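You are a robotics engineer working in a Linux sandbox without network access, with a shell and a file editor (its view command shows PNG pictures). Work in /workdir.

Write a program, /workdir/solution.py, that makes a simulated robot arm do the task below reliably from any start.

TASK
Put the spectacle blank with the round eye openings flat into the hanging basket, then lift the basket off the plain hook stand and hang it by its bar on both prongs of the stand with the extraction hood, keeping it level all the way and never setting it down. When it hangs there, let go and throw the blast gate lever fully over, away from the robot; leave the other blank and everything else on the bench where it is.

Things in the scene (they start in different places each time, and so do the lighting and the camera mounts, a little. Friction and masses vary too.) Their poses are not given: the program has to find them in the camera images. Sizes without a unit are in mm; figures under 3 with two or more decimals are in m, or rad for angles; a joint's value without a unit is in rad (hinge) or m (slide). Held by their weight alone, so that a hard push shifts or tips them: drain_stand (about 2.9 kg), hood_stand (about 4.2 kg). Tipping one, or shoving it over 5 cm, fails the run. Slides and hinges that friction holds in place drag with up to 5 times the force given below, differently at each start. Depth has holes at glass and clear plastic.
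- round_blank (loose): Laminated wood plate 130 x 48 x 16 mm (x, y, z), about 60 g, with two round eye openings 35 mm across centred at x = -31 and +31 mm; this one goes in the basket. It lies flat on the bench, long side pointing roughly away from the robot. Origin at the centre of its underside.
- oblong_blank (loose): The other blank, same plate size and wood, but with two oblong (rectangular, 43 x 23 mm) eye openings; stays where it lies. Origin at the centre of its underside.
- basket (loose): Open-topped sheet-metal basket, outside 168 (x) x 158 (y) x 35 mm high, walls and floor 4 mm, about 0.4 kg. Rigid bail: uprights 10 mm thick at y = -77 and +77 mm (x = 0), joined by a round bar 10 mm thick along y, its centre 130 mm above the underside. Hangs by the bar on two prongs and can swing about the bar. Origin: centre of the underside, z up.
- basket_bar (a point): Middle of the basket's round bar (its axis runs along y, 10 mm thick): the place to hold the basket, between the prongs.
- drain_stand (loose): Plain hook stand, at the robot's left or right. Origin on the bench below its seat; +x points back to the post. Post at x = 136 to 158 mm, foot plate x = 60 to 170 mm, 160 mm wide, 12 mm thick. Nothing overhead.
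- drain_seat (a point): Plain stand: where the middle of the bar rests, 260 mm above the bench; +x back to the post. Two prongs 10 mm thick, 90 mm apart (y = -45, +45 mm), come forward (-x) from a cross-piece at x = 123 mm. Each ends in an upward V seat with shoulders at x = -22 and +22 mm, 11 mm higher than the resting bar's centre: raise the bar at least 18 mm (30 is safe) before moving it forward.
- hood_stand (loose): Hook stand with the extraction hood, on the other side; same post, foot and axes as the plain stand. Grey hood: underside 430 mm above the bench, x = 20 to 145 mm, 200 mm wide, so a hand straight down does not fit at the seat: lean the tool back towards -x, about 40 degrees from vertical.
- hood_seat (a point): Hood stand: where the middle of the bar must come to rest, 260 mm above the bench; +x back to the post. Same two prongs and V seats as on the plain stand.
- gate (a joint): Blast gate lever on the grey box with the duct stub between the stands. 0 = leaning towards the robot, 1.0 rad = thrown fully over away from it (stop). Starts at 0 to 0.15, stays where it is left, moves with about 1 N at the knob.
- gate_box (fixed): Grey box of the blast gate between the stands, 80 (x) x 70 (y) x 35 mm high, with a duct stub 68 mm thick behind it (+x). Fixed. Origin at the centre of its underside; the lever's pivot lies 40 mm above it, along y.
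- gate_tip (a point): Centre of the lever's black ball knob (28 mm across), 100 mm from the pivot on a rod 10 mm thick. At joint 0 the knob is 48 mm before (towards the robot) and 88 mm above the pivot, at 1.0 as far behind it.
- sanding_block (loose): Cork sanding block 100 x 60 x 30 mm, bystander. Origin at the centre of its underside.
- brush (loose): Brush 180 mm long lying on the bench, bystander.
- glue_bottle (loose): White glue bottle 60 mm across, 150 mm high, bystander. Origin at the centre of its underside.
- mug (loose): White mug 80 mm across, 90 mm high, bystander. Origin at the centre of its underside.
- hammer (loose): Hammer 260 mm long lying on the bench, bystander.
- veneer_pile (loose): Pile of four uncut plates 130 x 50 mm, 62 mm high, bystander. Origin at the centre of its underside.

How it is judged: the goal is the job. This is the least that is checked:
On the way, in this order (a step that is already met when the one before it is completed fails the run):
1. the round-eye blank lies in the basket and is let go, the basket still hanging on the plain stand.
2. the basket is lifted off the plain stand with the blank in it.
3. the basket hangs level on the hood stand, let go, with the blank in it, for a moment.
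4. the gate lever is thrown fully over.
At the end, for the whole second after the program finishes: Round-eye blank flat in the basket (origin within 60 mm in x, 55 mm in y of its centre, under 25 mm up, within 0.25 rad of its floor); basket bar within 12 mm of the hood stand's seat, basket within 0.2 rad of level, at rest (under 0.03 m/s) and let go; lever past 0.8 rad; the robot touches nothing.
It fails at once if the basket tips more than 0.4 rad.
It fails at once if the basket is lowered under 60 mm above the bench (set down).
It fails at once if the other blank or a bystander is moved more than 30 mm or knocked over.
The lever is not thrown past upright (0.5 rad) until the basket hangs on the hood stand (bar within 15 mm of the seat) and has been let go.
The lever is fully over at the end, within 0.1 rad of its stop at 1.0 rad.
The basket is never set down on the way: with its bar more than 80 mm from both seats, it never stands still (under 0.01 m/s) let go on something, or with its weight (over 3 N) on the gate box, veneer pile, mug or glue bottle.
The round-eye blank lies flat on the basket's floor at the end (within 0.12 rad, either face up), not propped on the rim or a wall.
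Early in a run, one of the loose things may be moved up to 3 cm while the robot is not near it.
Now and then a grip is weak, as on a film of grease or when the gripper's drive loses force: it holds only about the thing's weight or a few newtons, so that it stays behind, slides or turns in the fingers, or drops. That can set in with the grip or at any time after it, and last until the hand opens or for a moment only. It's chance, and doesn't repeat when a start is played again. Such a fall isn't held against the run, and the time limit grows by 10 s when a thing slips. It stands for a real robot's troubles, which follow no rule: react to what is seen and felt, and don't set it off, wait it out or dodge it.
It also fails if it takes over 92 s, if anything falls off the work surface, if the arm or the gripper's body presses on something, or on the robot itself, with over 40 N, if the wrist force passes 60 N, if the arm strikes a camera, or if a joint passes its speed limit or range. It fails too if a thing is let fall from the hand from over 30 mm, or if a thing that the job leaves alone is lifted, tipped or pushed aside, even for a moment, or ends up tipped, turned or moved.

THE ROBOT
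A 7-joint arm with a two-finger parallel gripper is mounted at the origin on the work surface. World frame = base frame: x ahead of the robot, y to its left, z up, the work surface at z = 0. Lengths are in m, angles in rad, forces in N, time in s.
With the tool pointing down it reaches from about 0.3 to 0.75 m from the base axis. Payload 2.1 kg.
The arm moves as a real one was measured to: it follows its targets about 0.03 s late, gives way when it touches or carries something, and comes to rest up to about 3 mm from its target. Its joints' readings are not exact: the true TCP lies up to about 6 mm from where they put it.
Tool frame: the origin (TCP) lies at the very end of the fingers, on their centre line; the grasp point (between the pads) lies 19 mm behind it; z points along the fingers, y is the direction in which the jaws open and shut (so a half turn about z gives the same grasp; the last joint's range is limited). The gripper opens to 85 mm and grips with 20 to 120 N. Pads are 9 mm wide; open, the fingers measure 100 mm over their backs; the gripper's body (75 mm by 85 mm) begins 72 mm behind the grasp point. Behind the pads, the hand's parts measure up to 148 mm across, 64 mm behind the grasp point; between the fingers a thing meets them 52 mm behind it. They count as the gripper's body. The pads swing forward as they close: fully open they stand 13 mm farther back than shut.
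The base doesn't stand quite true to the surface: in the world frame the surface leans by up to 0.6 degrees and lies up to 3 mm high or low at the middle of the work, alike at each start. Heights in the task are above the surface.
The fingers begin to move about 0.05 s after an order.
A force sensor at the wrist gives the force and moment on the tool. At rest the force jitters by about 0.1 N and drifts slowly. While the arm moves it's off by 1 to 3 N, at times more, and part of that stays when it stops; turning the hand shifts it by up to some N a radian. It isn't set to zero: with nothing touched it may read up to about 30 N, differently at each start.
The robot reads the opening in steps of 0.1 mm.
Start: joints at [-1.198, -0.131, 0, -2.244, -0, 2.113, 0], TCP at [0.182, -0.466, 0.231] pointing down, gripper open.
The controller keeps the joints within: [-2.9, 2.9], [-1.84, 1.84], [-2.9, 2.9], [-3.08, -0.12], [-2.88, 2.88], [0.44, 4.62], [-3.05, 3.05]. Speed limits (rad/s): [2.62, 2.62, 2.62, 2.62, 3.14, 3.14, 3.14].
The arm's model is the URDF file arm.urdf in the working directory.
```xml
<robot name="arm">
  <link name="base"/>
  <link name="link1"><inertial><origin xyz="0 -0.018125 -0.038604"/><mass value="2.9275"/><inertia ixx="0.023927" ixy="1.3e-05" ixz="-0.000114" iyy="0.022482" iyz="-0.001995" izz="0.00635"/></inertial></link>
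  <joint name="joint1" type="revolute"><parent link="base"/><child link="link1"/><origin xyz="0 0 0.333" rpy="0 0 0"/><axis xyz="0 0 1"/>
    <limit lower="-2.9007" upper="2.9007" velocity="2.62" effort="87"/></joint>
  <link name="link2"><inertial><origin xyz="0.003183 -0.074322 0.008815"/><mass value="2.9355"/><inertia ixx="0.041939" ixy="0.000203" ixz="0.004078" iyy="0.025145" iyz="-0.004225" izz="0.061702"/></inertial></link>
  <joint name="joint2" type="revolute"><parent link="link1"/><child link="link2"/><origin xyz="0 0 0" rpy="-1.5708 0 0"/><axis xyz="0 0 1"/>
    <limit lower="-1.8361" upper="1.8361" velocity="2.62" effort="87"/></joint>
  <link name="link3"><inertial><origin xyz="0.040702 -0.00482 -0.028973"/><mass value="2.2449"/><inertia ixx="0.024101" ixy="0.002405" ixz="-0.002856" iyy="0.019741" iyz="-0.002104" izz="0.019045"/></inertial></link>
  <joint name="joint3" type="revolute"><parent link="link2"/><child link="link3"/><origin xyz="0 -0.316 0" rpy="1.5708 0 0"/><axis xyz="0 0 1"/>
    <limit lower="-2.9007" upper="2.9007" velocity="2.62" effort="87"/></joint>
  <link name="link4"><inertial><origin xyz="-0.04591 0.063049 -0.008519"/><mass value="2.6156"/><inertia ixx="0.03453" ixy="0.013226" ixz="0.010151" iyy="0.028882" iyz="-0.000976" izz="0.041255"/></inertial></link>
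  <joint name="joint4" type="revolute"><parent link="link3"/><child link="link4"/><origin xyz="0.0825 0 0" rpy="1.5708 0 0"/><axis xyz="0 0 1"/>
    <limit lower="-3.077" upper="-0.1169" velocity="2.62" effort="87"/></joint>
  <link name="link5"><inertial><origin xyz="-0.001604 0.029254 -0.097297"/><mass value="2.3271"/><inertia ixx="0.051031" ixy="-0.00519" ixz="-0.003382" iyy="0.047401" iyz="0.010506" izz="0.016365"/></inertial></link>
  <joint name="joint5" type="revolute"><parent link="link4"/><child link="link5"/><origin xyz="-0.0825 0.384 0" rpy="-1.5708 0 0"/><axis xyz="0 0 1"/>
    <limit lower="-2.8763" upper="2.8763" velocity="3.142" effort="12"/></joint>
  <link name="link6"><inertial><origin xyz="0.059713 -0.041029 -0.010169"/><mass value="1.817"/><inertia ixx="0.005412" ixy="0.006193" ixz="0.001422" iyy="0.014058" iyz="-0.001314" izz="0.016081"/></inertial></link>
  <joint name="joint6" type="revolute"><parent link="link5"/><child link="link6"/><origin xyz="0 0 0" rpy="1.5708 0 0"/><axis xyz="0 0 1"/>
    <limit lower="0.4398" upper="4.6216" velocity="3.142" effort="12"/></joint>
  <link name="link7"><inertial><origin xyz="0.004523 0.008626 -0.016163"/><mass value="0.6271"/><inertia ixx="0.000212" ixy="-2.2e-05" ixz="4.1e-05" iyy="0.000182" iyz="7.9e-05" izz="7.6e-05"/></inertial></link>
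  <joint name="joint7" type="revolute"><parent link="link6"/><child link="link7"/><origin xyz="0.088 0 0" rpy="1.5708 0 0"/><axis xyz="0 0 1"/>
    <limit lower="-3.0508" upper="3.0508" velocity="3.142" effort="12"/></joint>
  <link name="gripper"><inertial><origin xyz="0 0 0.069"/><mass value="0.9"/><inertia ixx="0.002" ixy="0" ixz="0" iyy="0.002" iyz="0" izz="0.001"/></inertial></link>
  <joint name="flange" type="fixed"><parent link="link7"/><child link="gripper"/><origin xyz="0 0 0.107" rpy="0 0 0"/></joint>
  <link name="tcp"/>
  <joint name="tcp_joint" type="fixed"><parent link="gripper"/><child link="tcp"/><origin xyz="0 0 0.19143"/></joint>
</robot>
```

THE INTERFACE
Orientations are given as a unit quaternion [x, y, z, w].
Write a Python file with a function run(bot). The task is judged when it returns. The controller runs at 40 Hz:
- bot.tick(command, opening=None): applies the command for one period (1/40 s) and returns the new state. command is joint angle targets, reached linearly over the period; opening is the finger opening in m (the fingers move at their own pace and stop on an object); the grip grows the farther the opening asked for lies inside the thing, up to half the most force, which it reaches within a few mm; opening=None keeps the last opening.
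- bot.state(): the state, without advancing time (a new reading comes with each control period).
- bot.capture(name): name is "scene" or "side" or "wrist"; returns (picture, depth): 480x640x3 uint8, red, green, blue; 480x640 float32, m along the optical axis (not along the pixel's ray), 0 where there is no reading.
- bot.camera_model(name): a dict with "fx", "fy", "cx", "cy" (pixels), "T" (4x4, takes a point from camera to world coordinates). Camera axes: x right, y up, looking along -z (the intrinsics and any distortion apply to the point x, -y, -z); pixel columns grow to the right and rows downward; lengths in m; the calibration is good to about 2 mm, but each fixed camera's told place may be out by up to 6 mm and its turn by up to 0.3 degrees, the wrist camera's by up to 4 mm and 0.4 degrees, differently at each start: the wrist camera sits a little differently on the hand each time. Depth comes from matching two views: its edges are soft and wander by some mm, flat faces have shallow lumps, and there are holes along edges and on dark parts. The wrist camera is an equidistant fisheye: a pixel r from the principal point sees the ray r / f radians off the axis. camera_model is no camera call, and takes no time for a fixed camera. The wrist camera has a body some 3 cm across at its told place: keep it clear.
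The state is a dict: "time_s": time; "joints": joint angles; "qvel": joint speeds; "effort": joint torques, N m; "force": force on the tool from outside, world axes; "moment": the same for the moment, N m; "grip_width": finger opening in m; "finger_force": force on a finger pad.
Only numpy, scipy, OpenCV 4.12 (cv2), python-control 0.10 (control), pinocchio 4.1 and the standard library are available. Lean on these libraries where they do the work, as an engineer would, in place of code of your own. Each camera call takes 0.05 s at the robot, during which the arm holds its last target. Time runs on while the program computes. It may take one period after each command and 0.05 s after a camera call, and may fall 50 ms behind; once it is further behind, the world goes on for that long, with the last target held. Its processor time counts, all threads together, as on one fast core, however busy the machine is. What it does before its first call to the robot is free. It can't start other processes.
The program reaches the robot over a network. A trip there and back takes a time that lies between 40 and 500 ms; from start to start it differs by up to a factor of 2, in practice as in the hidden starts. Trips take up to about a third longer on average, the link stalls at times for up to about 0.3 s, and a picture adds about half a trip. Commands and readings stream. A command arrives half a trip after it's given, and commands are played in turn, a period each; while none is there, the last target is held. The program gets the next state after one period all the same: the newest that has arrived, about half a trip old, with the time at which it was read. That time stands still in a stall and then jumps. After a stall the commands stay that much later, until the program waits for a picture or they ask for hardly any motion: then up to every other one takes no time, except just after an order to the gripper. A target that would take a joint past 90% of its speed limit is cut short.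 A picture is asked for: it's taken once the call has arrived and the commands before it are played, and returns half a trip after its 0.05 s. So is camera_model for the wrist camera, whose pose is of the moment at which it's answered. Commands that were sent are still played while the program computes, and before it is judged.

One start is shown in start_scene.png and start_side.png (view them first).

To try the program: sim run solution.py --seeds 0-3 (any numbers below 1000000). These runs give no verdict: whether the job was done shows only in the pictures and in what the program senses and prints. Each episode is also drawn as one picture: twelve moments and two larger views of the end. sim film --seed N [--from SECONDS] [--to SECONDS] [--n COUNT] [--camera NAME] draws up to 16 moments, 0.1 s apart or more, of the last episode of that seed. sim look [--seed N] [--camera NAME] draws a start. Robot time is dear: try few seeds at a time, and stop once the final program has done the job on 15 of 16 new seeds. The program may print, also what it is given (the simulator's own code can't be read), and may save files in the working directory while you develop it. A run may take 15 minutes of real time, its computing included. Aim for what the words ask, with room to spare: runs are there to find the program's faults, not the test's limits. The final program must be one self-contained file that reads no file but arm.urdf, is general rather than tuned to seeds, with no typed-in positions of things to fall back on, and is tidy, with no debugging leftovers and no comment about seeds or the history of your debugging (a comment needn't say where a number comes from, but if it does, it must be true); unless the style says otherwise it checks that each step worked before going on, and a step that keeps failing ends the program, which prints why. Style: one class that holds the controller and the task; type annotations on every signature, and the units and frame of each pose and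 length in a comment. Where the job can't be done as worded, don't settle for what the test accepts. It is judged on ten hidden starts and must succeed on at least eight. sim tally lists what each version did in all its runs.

View /workdir/start_scene.png

View /workdir/start_side.png

```bash
cd /workdir; ls -la; sim --help; sim run --help; sim look --help; sim film --help; nproc; python3 -V
```

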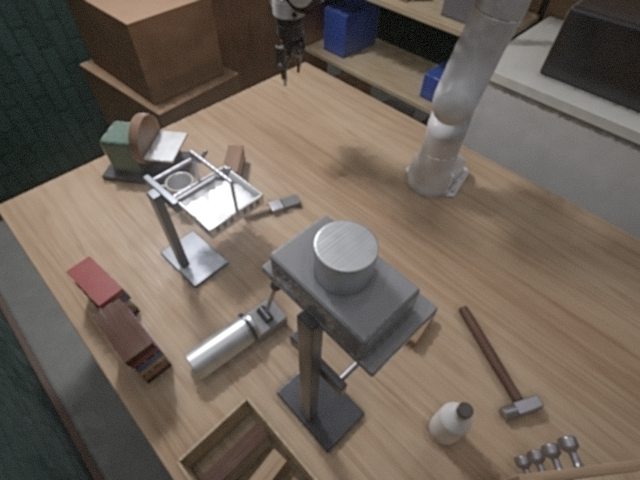

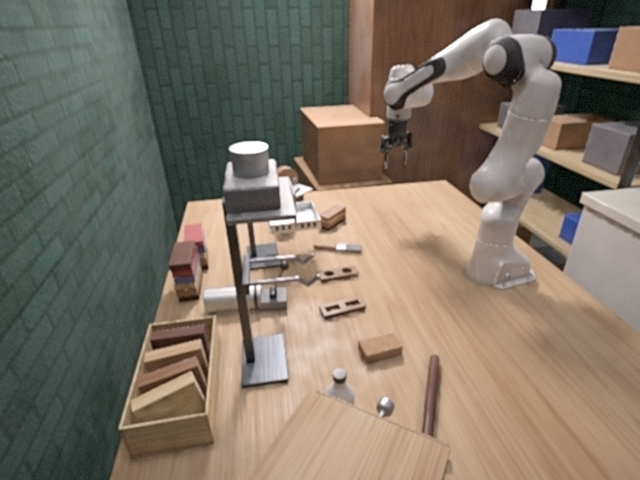

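```text
total 856
drwxr-xr-x  3 agent agent   4096 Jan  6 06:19 .
drwxr-xr-x 23 root  root    4096 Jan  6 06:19 ..
-rw-r--r--  1 agent agent   3549 Jan  1  1970 arm.urdf
drwxr-xr-x  2 agent agent   4096 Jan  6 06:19 pics
-rw-r--r--  1 agent agent 430657 Jan  1  1970 start_scene.png
-rw-r--r--  1 agent agent 422647 Jan  1  1970 start_side.png
usage: sim [-h] {run,look,film,tally} ...

positional arguments:
  {run,look,film,tally}

options:
  -h, --help            show this help message and exit
usage: sim run [-h] [--seeds SEEDS] [--film] program

positional arguments:
  program

options:
  -h, --help     show this help message and exit
  --seeds SEEDS
  --film
usage: sim look [-h] [--seed SEED] [--camera CAMERA]

options:
  -h, --help       show this help message and exit
  --seed SEED
  --camera CAMERA
usage: sim film [-h] [--seed SEED] [--from START] [--to STOP] [--n N]
                [--camera CAMERA]

options:
  -h, --help       show this help message and exit
  --seed SEED
  --from START
  --to STOP
  --n N
  --camera CAMERA
4
Python 3.13.15
```

```bash
cd /workdir; for s in 1 2 3 4; do for c in scene side; do sim look --seed $s --camera $c; done; done; sim look --seed 1 --camera wrist; ls pics; sim tally
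```

```text
picture: /workdir/pics/look_1.png
picture: /workdir/pics/look_2.png
picture: /workdir/pics/look_3.png
picture: /workdir/pics/look_4.png
picture: /workdir/pics/look_5.png
picture: /workdir/pics/look_6.png
picture: /workdir/pics/look_7.png
picture: /workdir/pics/look_8.png
picture: /workdir/pics/look_9.png
look_1.png
look_2.png
look_3.png
look_4.png
look_5.png
look_6.png
look_7.png
look_8.png
look_9.png
no runs yet
```

```bash
cd /workdir; python3 -c "
import cv2,numpy as np
I=[cv2.imread(f'pics/look_{i}.png') for i in range(1,10)]
print([i.shape for i in I])
cv2.imwrite('m.png',np.vstack([np.hstack(I[0:2]),np.hstack(I[2:4]),np.hstack(I[4:6]),np.hstack(I[6:8])]))"
```

View /workdir/m.png

View /workdir/pics/look_9.png

```text
[(480, 640, 3), (480, 640, 3), (480, 640, 3), (480, 640, 3), (480, 640, 3), (480, 640, 3), (480, 640, 3), (480, 640, 3), (480, 640, 3)]
```

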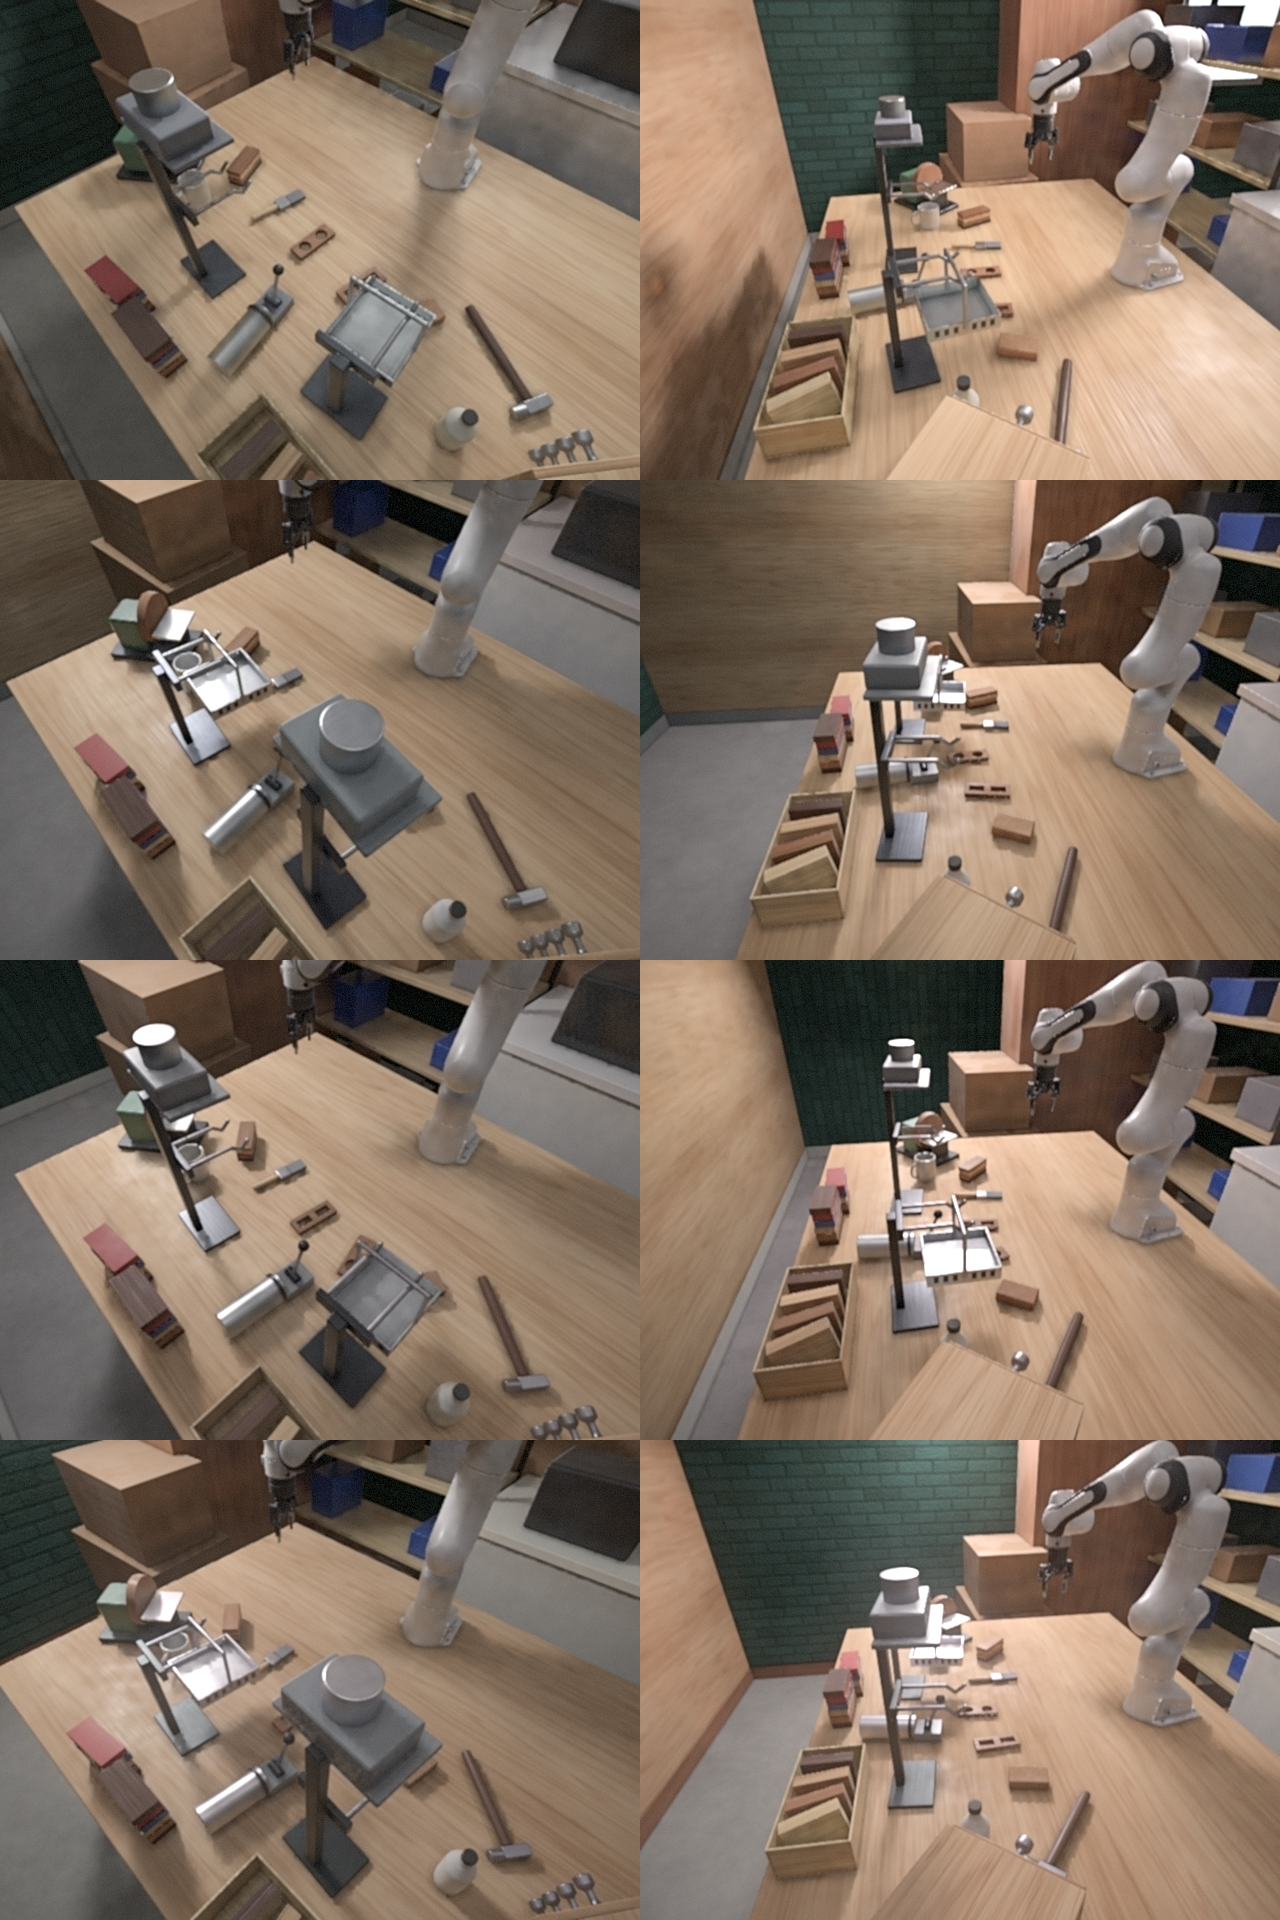

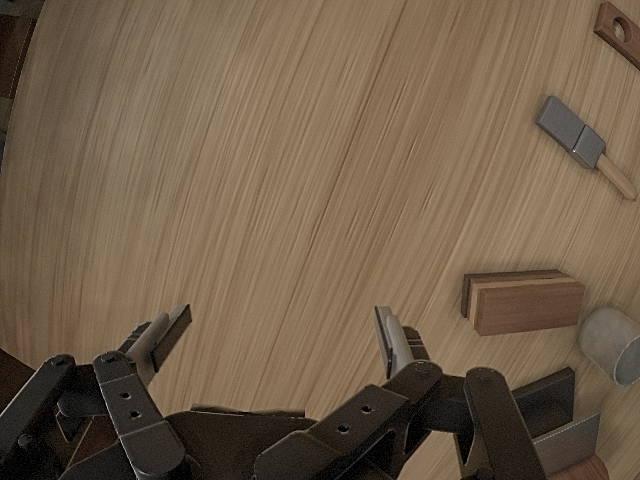

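```bash
cd /workdir; mkdir -p data; cat > p0.py <<'E'
import numpy as np, pickle, time, pinocchio as pin
def run(bot):
    np.set_printoptions(precision=4,suppress=True)
    m=pin.buildModelFromUrdf('arm.urdf'); d=m.createData()
    s=bot.state(); print(s)
    out={}
    for n in ['scene','side','wrist']:
        t=bot.state()['time_s']
        im,dp=bot.capture(n); c=bot.camera_model(n); print(n,c, bot.state()['time_s']-t)
        out[n]=(im,dp,c)
    pin.framesForwardKinematics(m,d,np.array(s['joints']))
    T=d.oMf[m.getFrameId('tcp')].homogeneous
    print(T); print(np.linalg.inv(T)@np.array(c['T']))
    q=np.array(s['joints'])
    for i in range(40):
        s=bot.tick(q,0.0 if i<40 else 0.085); print(round(s['time_s'],3),round(s['grip_width'],4),s['finger_force'],np.array(s['force']))
    out['closed']=bot.capture('wrist')
    pickle.dump(out,open('data/p0.pkl','wb'))
E
sim run p0.py --seeds 1
```

```text
seed 1: ran (2.98 s, 0.09 s of it while the program computed)
  peaks (forces smoothed over 0.04 s; joint_speed as a share of its limit): {'wrist_N': 0.25, 'joint_speed': 0.0}
  printed:
    {'time_s': 0.0, 'joints': array([-1.198 , -0.1319,  0.    , -2.2457, -0.    ,  2.112 , -0.    ]), 'qvel': array([-0.0009, -0.0003,  0.0013,  0.0008,  0.0007,  0.0008,  0.0003]), 'effort': array([ -0.2841, -26.5128,  -0.3422,  24.0077,   0.7214,   2.7142,
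            -0.0269]), 'force': array([ 0.8919, -6.1755, -2.7378]), 'moment': array([ 0.0179, -0.0138,  0.0111]), 'finger_force': 0.0, 'grip_width': 0.085351}
    scene {'fx': 387.4510591922712, 'fy': 387.4510591922712, 'cx': 314.2232014599468, 'cy': 240.72555827870113, 'T': array([[-0.7177, -0.5651,  0.4069,  0.9335],
           [ 0.6961, -0.5665,  0.441 ,  0.3933],
           [-0.0187,  0.5998,  0.7999,  0.882 ],
           [ 0.    ,  0.    ,  0.    ,  1.    ]])} 0.1917
    side {'fx': 402.8821955819054, 'fy': 402.8821955819054, 'cx': 331.5863913820547, 'cy': 241.97861369025935, 'T': array([[-0.9838, -0.0982,  0.1498,  0.7027],
           [ 0.1788, -0.4873,  0.8547,  0.9774],
           [-0.0109,  0.8677,  0.497 ,  0.7491],
           [ 0.    ,  0.    ,  0.    ,  1.    ]])} 0.1333
    wrist {'fx': 385.41757657388223, 'fy': 385.41757657388223, 'cx': 326.5822511343066, 'cy': 242.39919459744857, 'T': array([[ 0.9316, -0.3501, -0.098 ,  0.1722],
           [ 0.3636,  0.8972,  0.2508, -0.3863],
           [ 0.0002, -0.2692,  0.9631,  0.4021],
           [ 0.    ,  0.    ,  0.    ,  1.    ]])} 0.175
    [[ 0.3643 -0.9313 -0.0007  0.1818]
     [-0.9313 -0.3643  0.0018 -0.4648]
     [-0.0019  0.     -1.      0.2307]
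     [ 0.      0.      0.      1.    ]]
    [[ 0.0007 -0.9626 -0.2711 -0.0768]
     [-1.     -0.0007 -0.     -0.0197]
     [-0.0002  0.2711 -0.9626 -0.1713]
     [ 0.      0.      0.      1.    ]]
    0.525 0.0854 0.0 [ 1.0103 -6.1632 -2.7876]
    0.55 0.0854 0.0 [ 0.8594 -6.1474 -2.6038]
    0.575 0.0854 0.0 [ 0.9455 -6.2657 -2.4881]
    0.6 0.0854 0.0 [ 0.8904 -6.2131 -2.6426]
    0.625 0.083 0.0 [ 1.0435 -6.0669 -2.9997]
    0.65 0.0795 0.0 [ 0.9794 -6.0923 -3.0171]
    0.675 0.0758 0.0 [ 0.8425 -6.1181 -3.0991]
    0.7 0.0721 0.0 [ 0.9588 -6.0134 -3.0771]
    0.725 0.0682 0.0 [ 0.86   -6.223  -3.3217]
    0.75 0.0645 0.0 [ 0.8597 -5.9798 -3.1587]
    0.775 0.0607 0.0 [ 0.8451 -6.1622 -3.079 ]
    0.8 0.057 0.0 [ 0.905  -6.1559 -2.9573]
    0.825 0.0533 0.0 [ 0.8362 -6.2071 -3.0225]
    0.85 0.0495 0.0 [ 0.827  -6.1485 -2.7601]
    0.875 0.0458 0.0 [ 0.771  -6.2106 -2.9506]
    0.9 0.0421 0.0 [ 0.8486 -6.1698 -2.9385]
    0.925 0.0382 0.0 [ 0.8188 -6.0763 -2.8554]
    0.95 0.0345 0.0 [ 0.8775 -6.1893 -2.9431]
    0.975 0.0307 0.0 [ 0.836  -6.1314 -3.0171]
    0.992 0.0282 0.0 [ 0.8308 -6.1416 -3.0447]
    1.025 0.0233 0.0 [ 0.724  -6.0883 -2.9806]
    1.05 0.0195 0.0 [ 0.8718 -6.1742 -2.8495]
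    1.075 0.0158 0.0 [ 0.888  -6.0222 -2.7923]
    1.1 0.0121 0.0 [ 0.777  -6.1609 -2.7974]
    1.125 0.0082 0.0 [ 0.933  -6.0704 -2.8366]
    1.15 0.0045 0.0 [ 0.8277 -6.0056 -2.737 ]
    1.175 0.0011 0.0 [ 0.7903 -5.9594 -2.8002]
    1.2 0.0001 0.0 [ 0.7615 -6.0782 -2.8069]
    1.225 0.0 0.0 [ 0.7912 -6.1643 -2.8271]
    1.25 0.0 0.0 [ 0.8979 -6.2098 -2.6967]
    1.275 0.0 0.0 [ 0.8107 -6.1027 -2.642 ]
    1.3 0.0 0.0 [ 0.8108 -6.1671 -2.7425]
    1.325 0.0 0.0 [ 0.7385 -5.9254 -2.8217]
    1.35 0.0 0.0 [ 0.883  -6.2453 -2.7712]
    1.375 0.0 0.0 [ 0.771  -6.0206 -2.7045]
    1.4 0.0 0.0 [ 0.813  -6.1805 -2.6422]
    1.425 0.0 0.0 [ 0.8645 -6.0881 -2.682 ]
    1.45 0.0 0.0 [ 0.8837 -6.0754 -2.8189]
    1.467 0.0 0.0 [ 0.9092 -6.0362 -2.73  ]
    1.467 0.0 0.0 [ 0.9092 -6.0362 -2.73  ]
seed 1 drawn, picture: /workdir/pics/film_1_1.png
1 run
```

```bash
cd /workdir; cat > u.py <<'E'
import numpy as np, cv2, pickle
np.set_printoptions(precision=4,suppress=True,linewidth=160)
def cloud(dp,c,fish):
    v,u=np.mgrid[0:480,0:640]; x=(u-c['cx'])/c['fx']; y=(v-c['cy'])/c['fy']
    if fish:
        r=np.hypot(x,y); k=np.tan(r)/np.maximum(r,1e-9); x=x*k;y=y*k
    P=np.stack([x*dp,-y*dp,-dp],-1); T=np.array(c['T'])
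    return P@T[:3,:3].T+T[:3,3]
def top(P,col,x0=0.1,x1=1.0,y0=-.55,y1=.55,res=.001,ax=(0,1,2),r=1):
    H=int((x1-x0)/res);W=int((y1-y0)/res); im=np.zeros((H,W,3),np.uint8)
    o=np.argsort(P[:,ax[2]]);P=P[o];col=col[o]
    i=((x1-P[:,ax[0]])/res).astype(int);j=((y1-P[:,ax[1]])/res).astype(int)
    k=(i>=0)&(i<H-r)&(j>=0)&(j<W-r)
    for a in range(r):
        for b in range(r): im[i[k]+a,j[k]+b]=col[k]
    return im
def cm(z,a,b): return cv2.applyColorMap(np.clip((z-a)/(b-a)*255,0,255).astype(np.uint8).reshape(z.shape[0],-1),cv2.COLORMAP_TURBO).reshape(z.shape+(3,))
E
python3 -c "
from u import *
o=pickle.load(open('data/p0.pkl','rb'))
R=[];A=[]
for n in ['scene','side','wrist']:
    im,dp,c=o[n];P=cloud(dp,c,n=='wrist');h=cm(P[...,2],-.02,.5 if n!='wrist' else .1);h[dp==0]=0;R.append(h)
    if n!='wrist':A.append(P[dp>0])
R.append(o['closed'][0][...,::-1])
cv2.imwrite('m.png',np.vstack([np.hstack(R[:2]),np.hstack(R[2:])]))
P=np.vstack(A);P=P[P[:,2]>-.05];cv2.imwrite('m2.png',top(P,cm(P[:,2],-.02,.5),r=2))
"
```

View /workdir/m.png

View /workdir/m2.png

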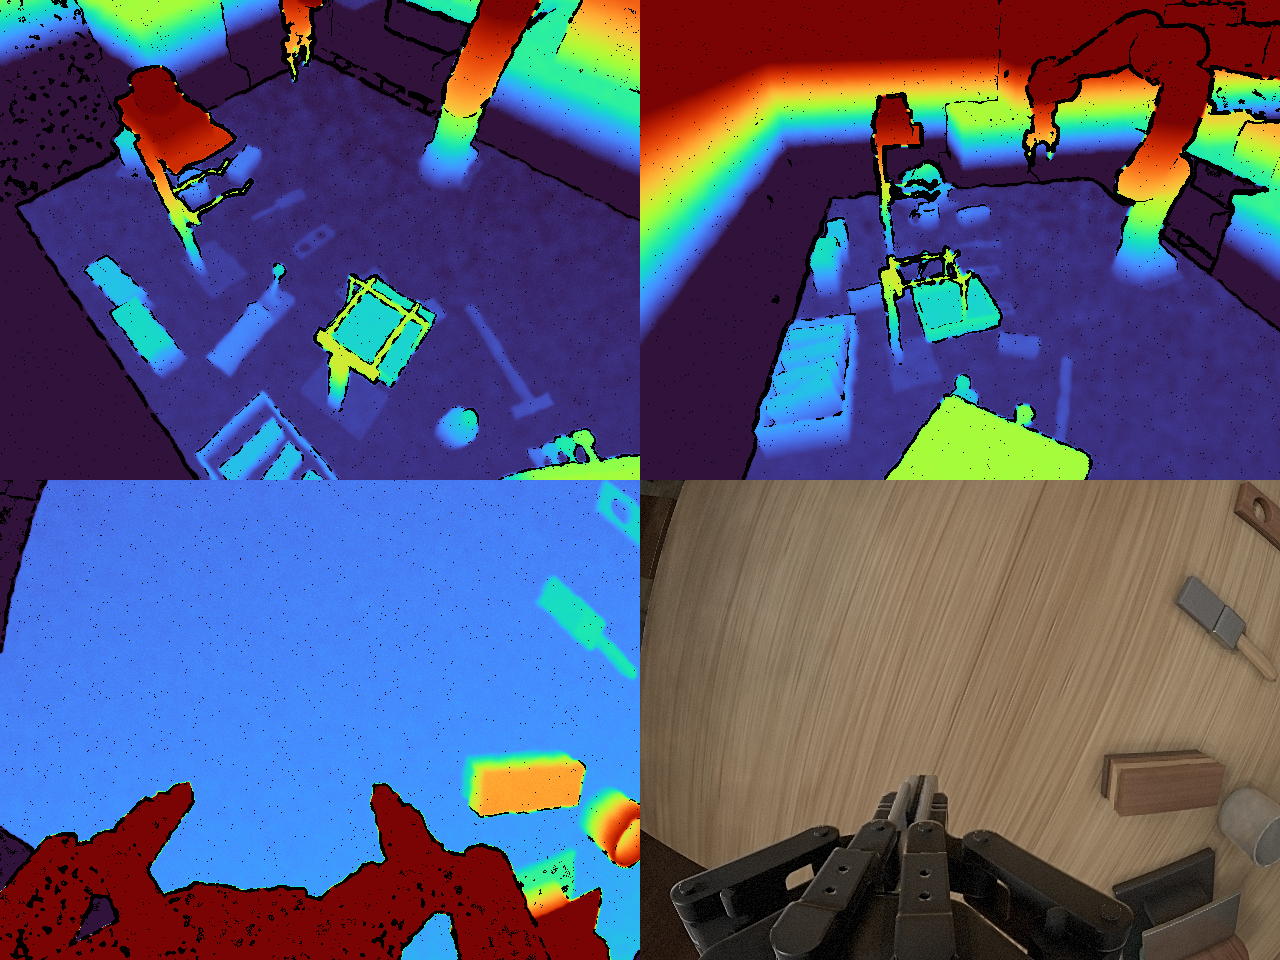

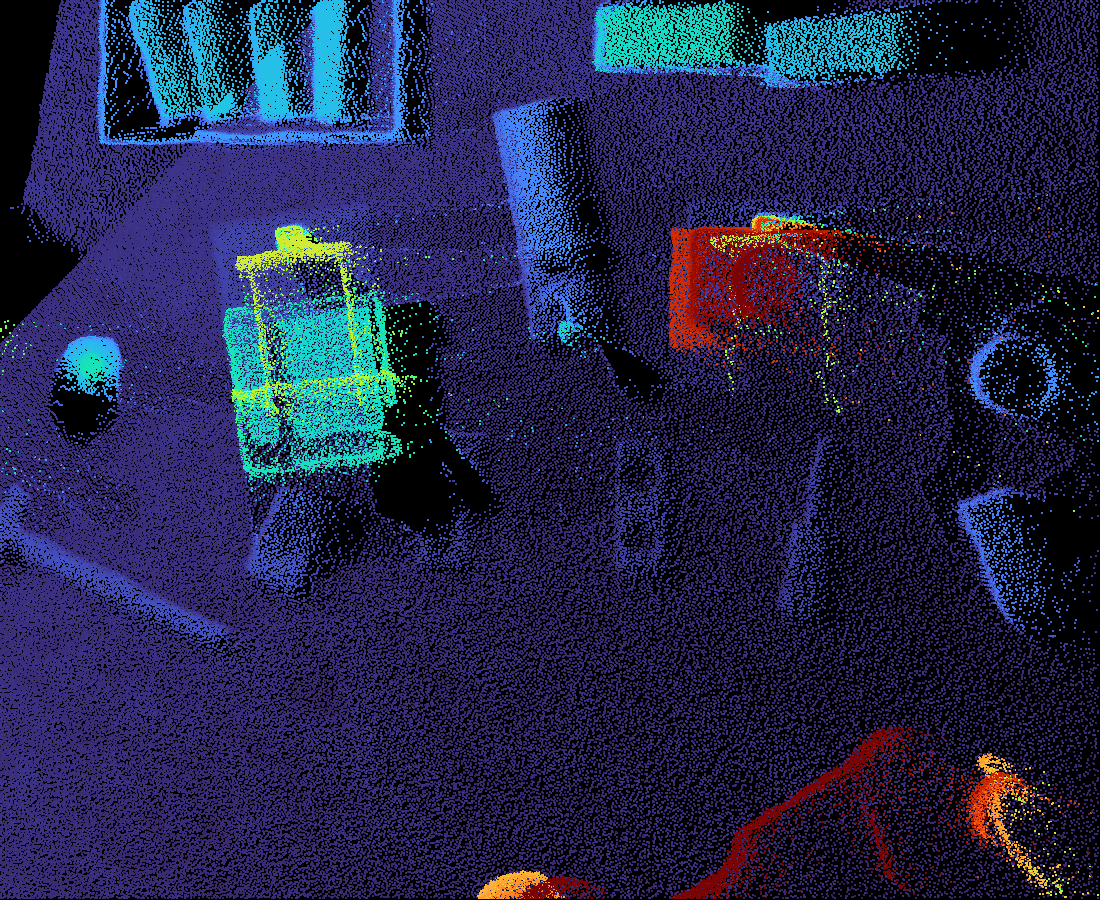

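```bash
cd /workdir; cat > p1.py <<'E'
import numpy as np, pickle, time, pinocchio as pin, os, glob
from scipy.spatial.transform import Rotation as Ro
DT=.025
m=pin.buildModelFromUrdf('arm.urdf'); d=m.createData(); F=m.getFrameId('tcp')
def fk(q):
    pin.framesForwardKinematics(m,d,q); return d.oMf[F].homogeneous.copy()
def ik(T,q):
    q=q.copy()
    for i in range(30):
        C=fk(q); e=np.r_[T[:3,3]-C[:3,3],pin.log3(T[:3,:3]@C[:3,:3].T)]
        if i and np.abs(e).max()<1e-5:break
        J=pin.computeFrameJacobian(m,d,q,F,pin.LOCAL_WORLD_ALIGNED)
        Ji=J.T@np.linalg.inv(J@J.T+1e-5*np.eye(6)); n=np.zeros(7)
        if i==0: n[2]=-.03*q[2]
        q+=Ji@e+n-Ji@(J@n)
    return q
def tool(p,yaw,lean,spin=0):
    T=np.eye(4);T[:3,:3]=Ro.from_euler('ZYXZ'[:2],[yaw,-lean]).as_matrix()@np.diag([1.,-1,-1])@Ro.from_euler('z',spin).as_matrix();T[:3,3]=p;return T
def plan(q,Ts,v=.35,w=1.2):
    A=fk(q);Q=[q]
    for B in Ts:
        r=pin.log3(A[:3,:3].T@B[:3,:3]);n=int(max(np.linalg.norm(B[:3,3]-A[:3,3])/v,np.linalg.norm(r)/w)/DT)+1
        for s in np.arange(1,n+1)/n:
            T=np.eye(4);T[:3,:3]=A[:3,:3]@pin.exp3(r*s);T[:3,3]=A[:3,3]*(1-s)+s*B[:3,3];Q.append(ik(T,Q[-1]))
        A=B
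    k=np.hanning(20);k/=k.sum();Q=np.array([Q[0]]*19+Q+[Q[-1]]*19)
    return np.stack([np.convolve(Q[:,j],k,'valid') for j in range(7)],1)
def run(bot):
    from u import cloud
    out={};q=np.array(bot.state()['joints'])
    def snap(k,n='wrist'):
        im,dp=bot.capture(n);c=bot.camera_model(n);s=bot.state();out[k]=(im,dp,c,s)
        if n=='wrist': print(k,round(s['time_s'],2),'err',(fk(s['joints'])-fk(q))[:3,3],'mount',(np.linalg.inv(fk(s['joints']))@c['T'])[:3,3],s['force'],q)
    def go(*Ts,o=None):
        nonlocal q
        for q in plan(q,Ts): bot.tick(q,o)
        for i in range(8): bot.tick(q)
    snap('scene','scene');snap('side','side');snap('start')
    P=cloud(out['scene'][1],out['scene'][2],False).reshape(-1,3);P=P[(P[:,2]>.42)&(P[:,2]<.56)&(P[:,0]>.5)&(P[:,0]<.85)]
    h=np.sign(np.median(P[:,1]))
    go(tool([.33,-.25,.3],-.5,.1),tool([.42,0,.27],0,.35),o=0);snap('survey')
    go(tool([.46,0,.14],0,.2),o=.085);snap('blanks')
    go(tool([.56,0,.19],0,.5),o=.012);snap('gate')
    go(tool([.43,0,.22],0,.5),tool([.44,-h*.22,.24],0,.7),o=.048);snap('drain')
    go(tool([.52,-h*.22,.33],0,.7,np.pi/2),o=.04);snap('bar')
    go(tool([.45,-h*.1,.32],0,.7,np.pi/2),tool([.48,h*.22,.29],0,.7,np.pi/2),o=.01);snap('hood')
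    pickle.dump(out,open(f'data/a{len(glob.glob("data/a*"))}_{os.getpid()}.pkl','wb'))
E
python3 - <<'E'
s=open('/workdir/p1.py').read(); u=open('/workdir/u.py').read().split('def top')[0].replace(', cv2','')
open('/workdir/p1.py','w').write(u+s.replace("    from u import cloud\n",""))
E
sim run p1.py --seeds 1-4; ls data
```

```text
seed 1: ran (13.03 s)
  peaks (forces smoothed over 0.04 s; joint_speed as a share of its limit): {'wrist_N': 3.39, 'joint_speed': 0.58}
  printed:
    start 0.4 err [ 0. -0.  0.] mount [-0.0768 -0.0197 -0.1713] [ 0.9999 -6.132  -2.8155] [-1.198  -0.1319  0.     -2.2457 -0.      2.112  -0.    ]
    survey 2.84 err [-0.0014 -0.     -0.001 ] mount [-0.0768 -0.0197 -0.1713] [ 0.8327 -5.3404 -2.8243] [-0.3473 -0.7461  0.344  -2.7538  0.3573  2.3652 -0.2641]
    blanks 4.12 err [-0.0007  0.0004 -0.0001] mount [-0.0768 -0.0197 -0.1713] [ 0.7675 -5.5327 -2.9626] [-0.3966 -0.2533  0.4228 -2.6842  0.2069  2.6443 -0.148 ]
    gate 5.34 err [-0.0001 -0.     -0.0009] mount [-0.0768 -0.0197 -0.1713] [ 0.8759 -5.5819 -2.5312] [-0.3287 -0.1557  0.3582 -2.6097  0.1984  2.9604 -0.1468]
    drain 7.28 err [-0.001  -0.0004 -0.0004] mount [-0.0768 -0.0197 -0.1713] [ 1.1845 -5.6842 -2.5492] [-0.1682 -0.6602  0.8655 -2.8513  0.2385  2.9495  0.5026]
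    bar 9.49 err [-0.0004 -0.0003  0.0002] mount [-0.0768 -0.0197 -0.1713] [ 0.7164 -6.1293 -2.64  ] [-0.4174 -0.62    0.899  -2.5408  0.3604  2.748   1.8189]
    hood 11.71 err [ 0.0001 -0.0002 -0.0004] mount [-0.0768 -0.0197 -0.1713] [ 0.8948 -6.172  -2.6601] [-0.0495 -0.5129 -0.4562 -2.6935  0.3654  2.8279  0.7332]
seed 2: ran (13.3 s)
  peaks (forces smoothed over 0.04 s; joint_speed as a share of its limit): {'wrist_N': 3.19, 'joint_speed': 0.58}
  printed:
    start 0.45 err [-0. -0. -0.] mount [-0.0768 -0.0197 -0.1713] [-0.2111 -2.2207 -9.2487] [-1.198  -0.1319  0.     -2.2457 -0.      2.112   0.    ]
    survey 2.91 err [-0.0014 -0.0001 -0.0009] mount [-0.0768 -0.0197 -0.1713] [-0.2847 -2.2336 -9.3926] [-0.3473 -0.7461  0.344  -2.7538  0.3573  2.3652 -0.2641]
    blanks 4.22 err [-0.0007  0.0004 -0.0001] mount [-0.0768 -0.0197 -0.1713] [ 0.04   -2.2731 -9.0021] [-0.3966 -0.2533  0.4228 -2.6842  0.2069  2.6443 -0.148 ]
    gate 5.45 err [-0.0001 -0.     -0.0009] mount [-0.0768 -0.0197 -0.1713] [-0.2016 -2.2573 -9.1348] [-0.3287 -0.1557  0.3582 -2.6097  0.1984  2.9604 -0.1468]
    drain 7.41 err [-0.0004  0.0006 -0.0001] mount [-0.0768 -0.0197 -0.1713] [-0.798  -2.1101 -8.9635] [-0.0146 -0.5659 -0.5574 -2.8425  0.3955  2.936  -0.953 ]
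    bar 9.74 err [-0.0003  0.0004 -0.0001] mount [-0.0768 -0.0197 -0.1713] [-0.3566 -2.7134 -9.2338] [-0.4696 -0.3942  0.0039 -2.5113  0.6871  2.6657  0.5744]
    hood 11.97 err [-0.0006 -0.0003 -0.0002] mount [-0.0768 -0.0197 -0.1713] [ 0.0307 -2.5272 -9.0985] [-0.3794 -0.7313  0.9809 -2.6765  0.5729  2.7894  1.7351]
seed 3: ran (12.91 s)
  peaks (forces smoothed over 0.04 s; joint_speed as a share of its limit): {'wrist_N': 3.32, 'joint_speed': 0.58}
  printed:
    start 0.38 err [-0.  0. -0.] mount [-0.0768 -0.0197 -0.1713] [2.9294 0.2345 0.5498] [-1.198  -0.1319  0.     -2.2457 -0.      2.112   0.    ]
    survey 2.8 err [-0.0014 -0.0001 -0.001 ] mount [-0.0768 -0.0197 -0.1713] [ 2.8649 -0.3247 -0.2346] [-0.3473 -0.7461  0.344  -2.7538  0.3573  2.3652 -0.2641]
    blanks 4.08 err [-0.0007  0.0004 -0.0001] mount [-0.0768 -0.0197 -0.1713] [ 2.7721  0.2098 -0.0756] [-0.3966 -0.2533  0.4228 -2.6842  0.2069  2.6443 -0.148 ]
    gate 5.29 err [-0.0001 -0.     -0.0009] mount [-0.0768 -0.0197 -0.1713] [ 2.8446  0.0345 -0.2875] [-0.3287 -0.1557  0.3582 -2.6097  0.1984  2.9604 -0.1468]
    drain 7.22 err [-0.001  -0.0004 -0.0004] mount [-0.0768 -0.0197 -0.1713] [ 2.6983 -0.2532 -0.0154] [-0.1682 -0.6602  0.8655 -2.8513  0.2385  2.9495  0.5026]
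    bar 9.39 err [-0.0004 -0.0003  0.0002] mount [-0.0768 -0.0197 -0.1713] [ 2.7106 -0.0902 -0.0077] [-0.4174 -0.62    0.899  -2.5408  0.3604  2.748   1.8189]
    hood 11.59 err [-0.0002  0.0002 -0.0004] mount [-0.0768 -0.0197 -0.1713] [ 2.7093 -0.1353 -0.1108] [-0.0495 -0.5129 -0.4562 -2.6935  0.3654  2.8279  0.7332]
seed 4: ran (13.09 s)
  peaks (forces smoothed over 0.04 s; joint_speed as a share of its limit): {'wrist_N': 3.2, 'joint_speed': 0.58}
  printed:
    start 0.38 err [-0.  0.  0.] mount [-0.0768 -0.0197 -0.1713] [-7.6925 -0.752  -2.2333] [-1.198  -0.1319  0.     -2.2457 -0.      2.112  -0.    ]
    survey 2.8 err [-0.0014 -0.0001 -0.001 ] mount [-0.0768 -0.0197 -0.1713] [-7.2365 -0.5259 -2.1613] [-0.3473 -0.7461  0.344  -2.7538  0.3573  2.3652 -0.2641]
    blanks 4.25 err [-0.0007  0.0004 -0.0001] mount [-0.0768 -0.0197 -0.1713] [-7.1218 -0.5477 -2.0951] [-0.3966 -0.2533  0.4228 -2.6842  0.2069  2.6443 -0.148 ]
    gate 5.45 err [-0.0002 -0.     -0.001 ] mount [-0.0768 -0.0197 -0.1713] [-7.2537 -0.3492 -2.595 ] [-0.3287 -0.1557  0.3582 -2.6097  0.1984  2.9604 -0.1468]
    drain 7.37 err [-0.0004  0.0005 -0.0001] mount [-0.0768 -0.0197 -0.1713] [-6.9976 -0.6757 -2.0736] [-0.0146 -0.5659 -0.5574 -2.8425  0.3956  2.936  -0.953 ]
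    bar 9.57 err [-0.0003  0.0003 -0.0001] mount [-0.0768 -0.0197 -0.1713] [-7.5938 -0.4948 -2.1418] [-0.4696 -0.3942  0.0039 -2.5113  0.6871  2.6657  0.5744]
    hood 11.77 err [-0.0006 -0.0003 -0.0002] mount [-0.0768 -0.0197 -0.1713] [-7.4808 -0.5009 -2.4339] [-0.3794 -0.7313  0.9809 -2.6765  0.5729  2.7894  1.7351]
seed 1 drawn, picture: /workdir/pics/film_5_1.png
seed 2 drawn, picture: /workdir/pics/film_5_2.png
seed 3 drawn, picture: /workdir/pics/film_5_3.png
seed 4 drawn, picture: /workdir/pics/film_5_4.png
4 run
a0_2353.pkl
a1_2356.pkl
a2_2350.pkl
a3_2355.pkl
p0.pkl
```

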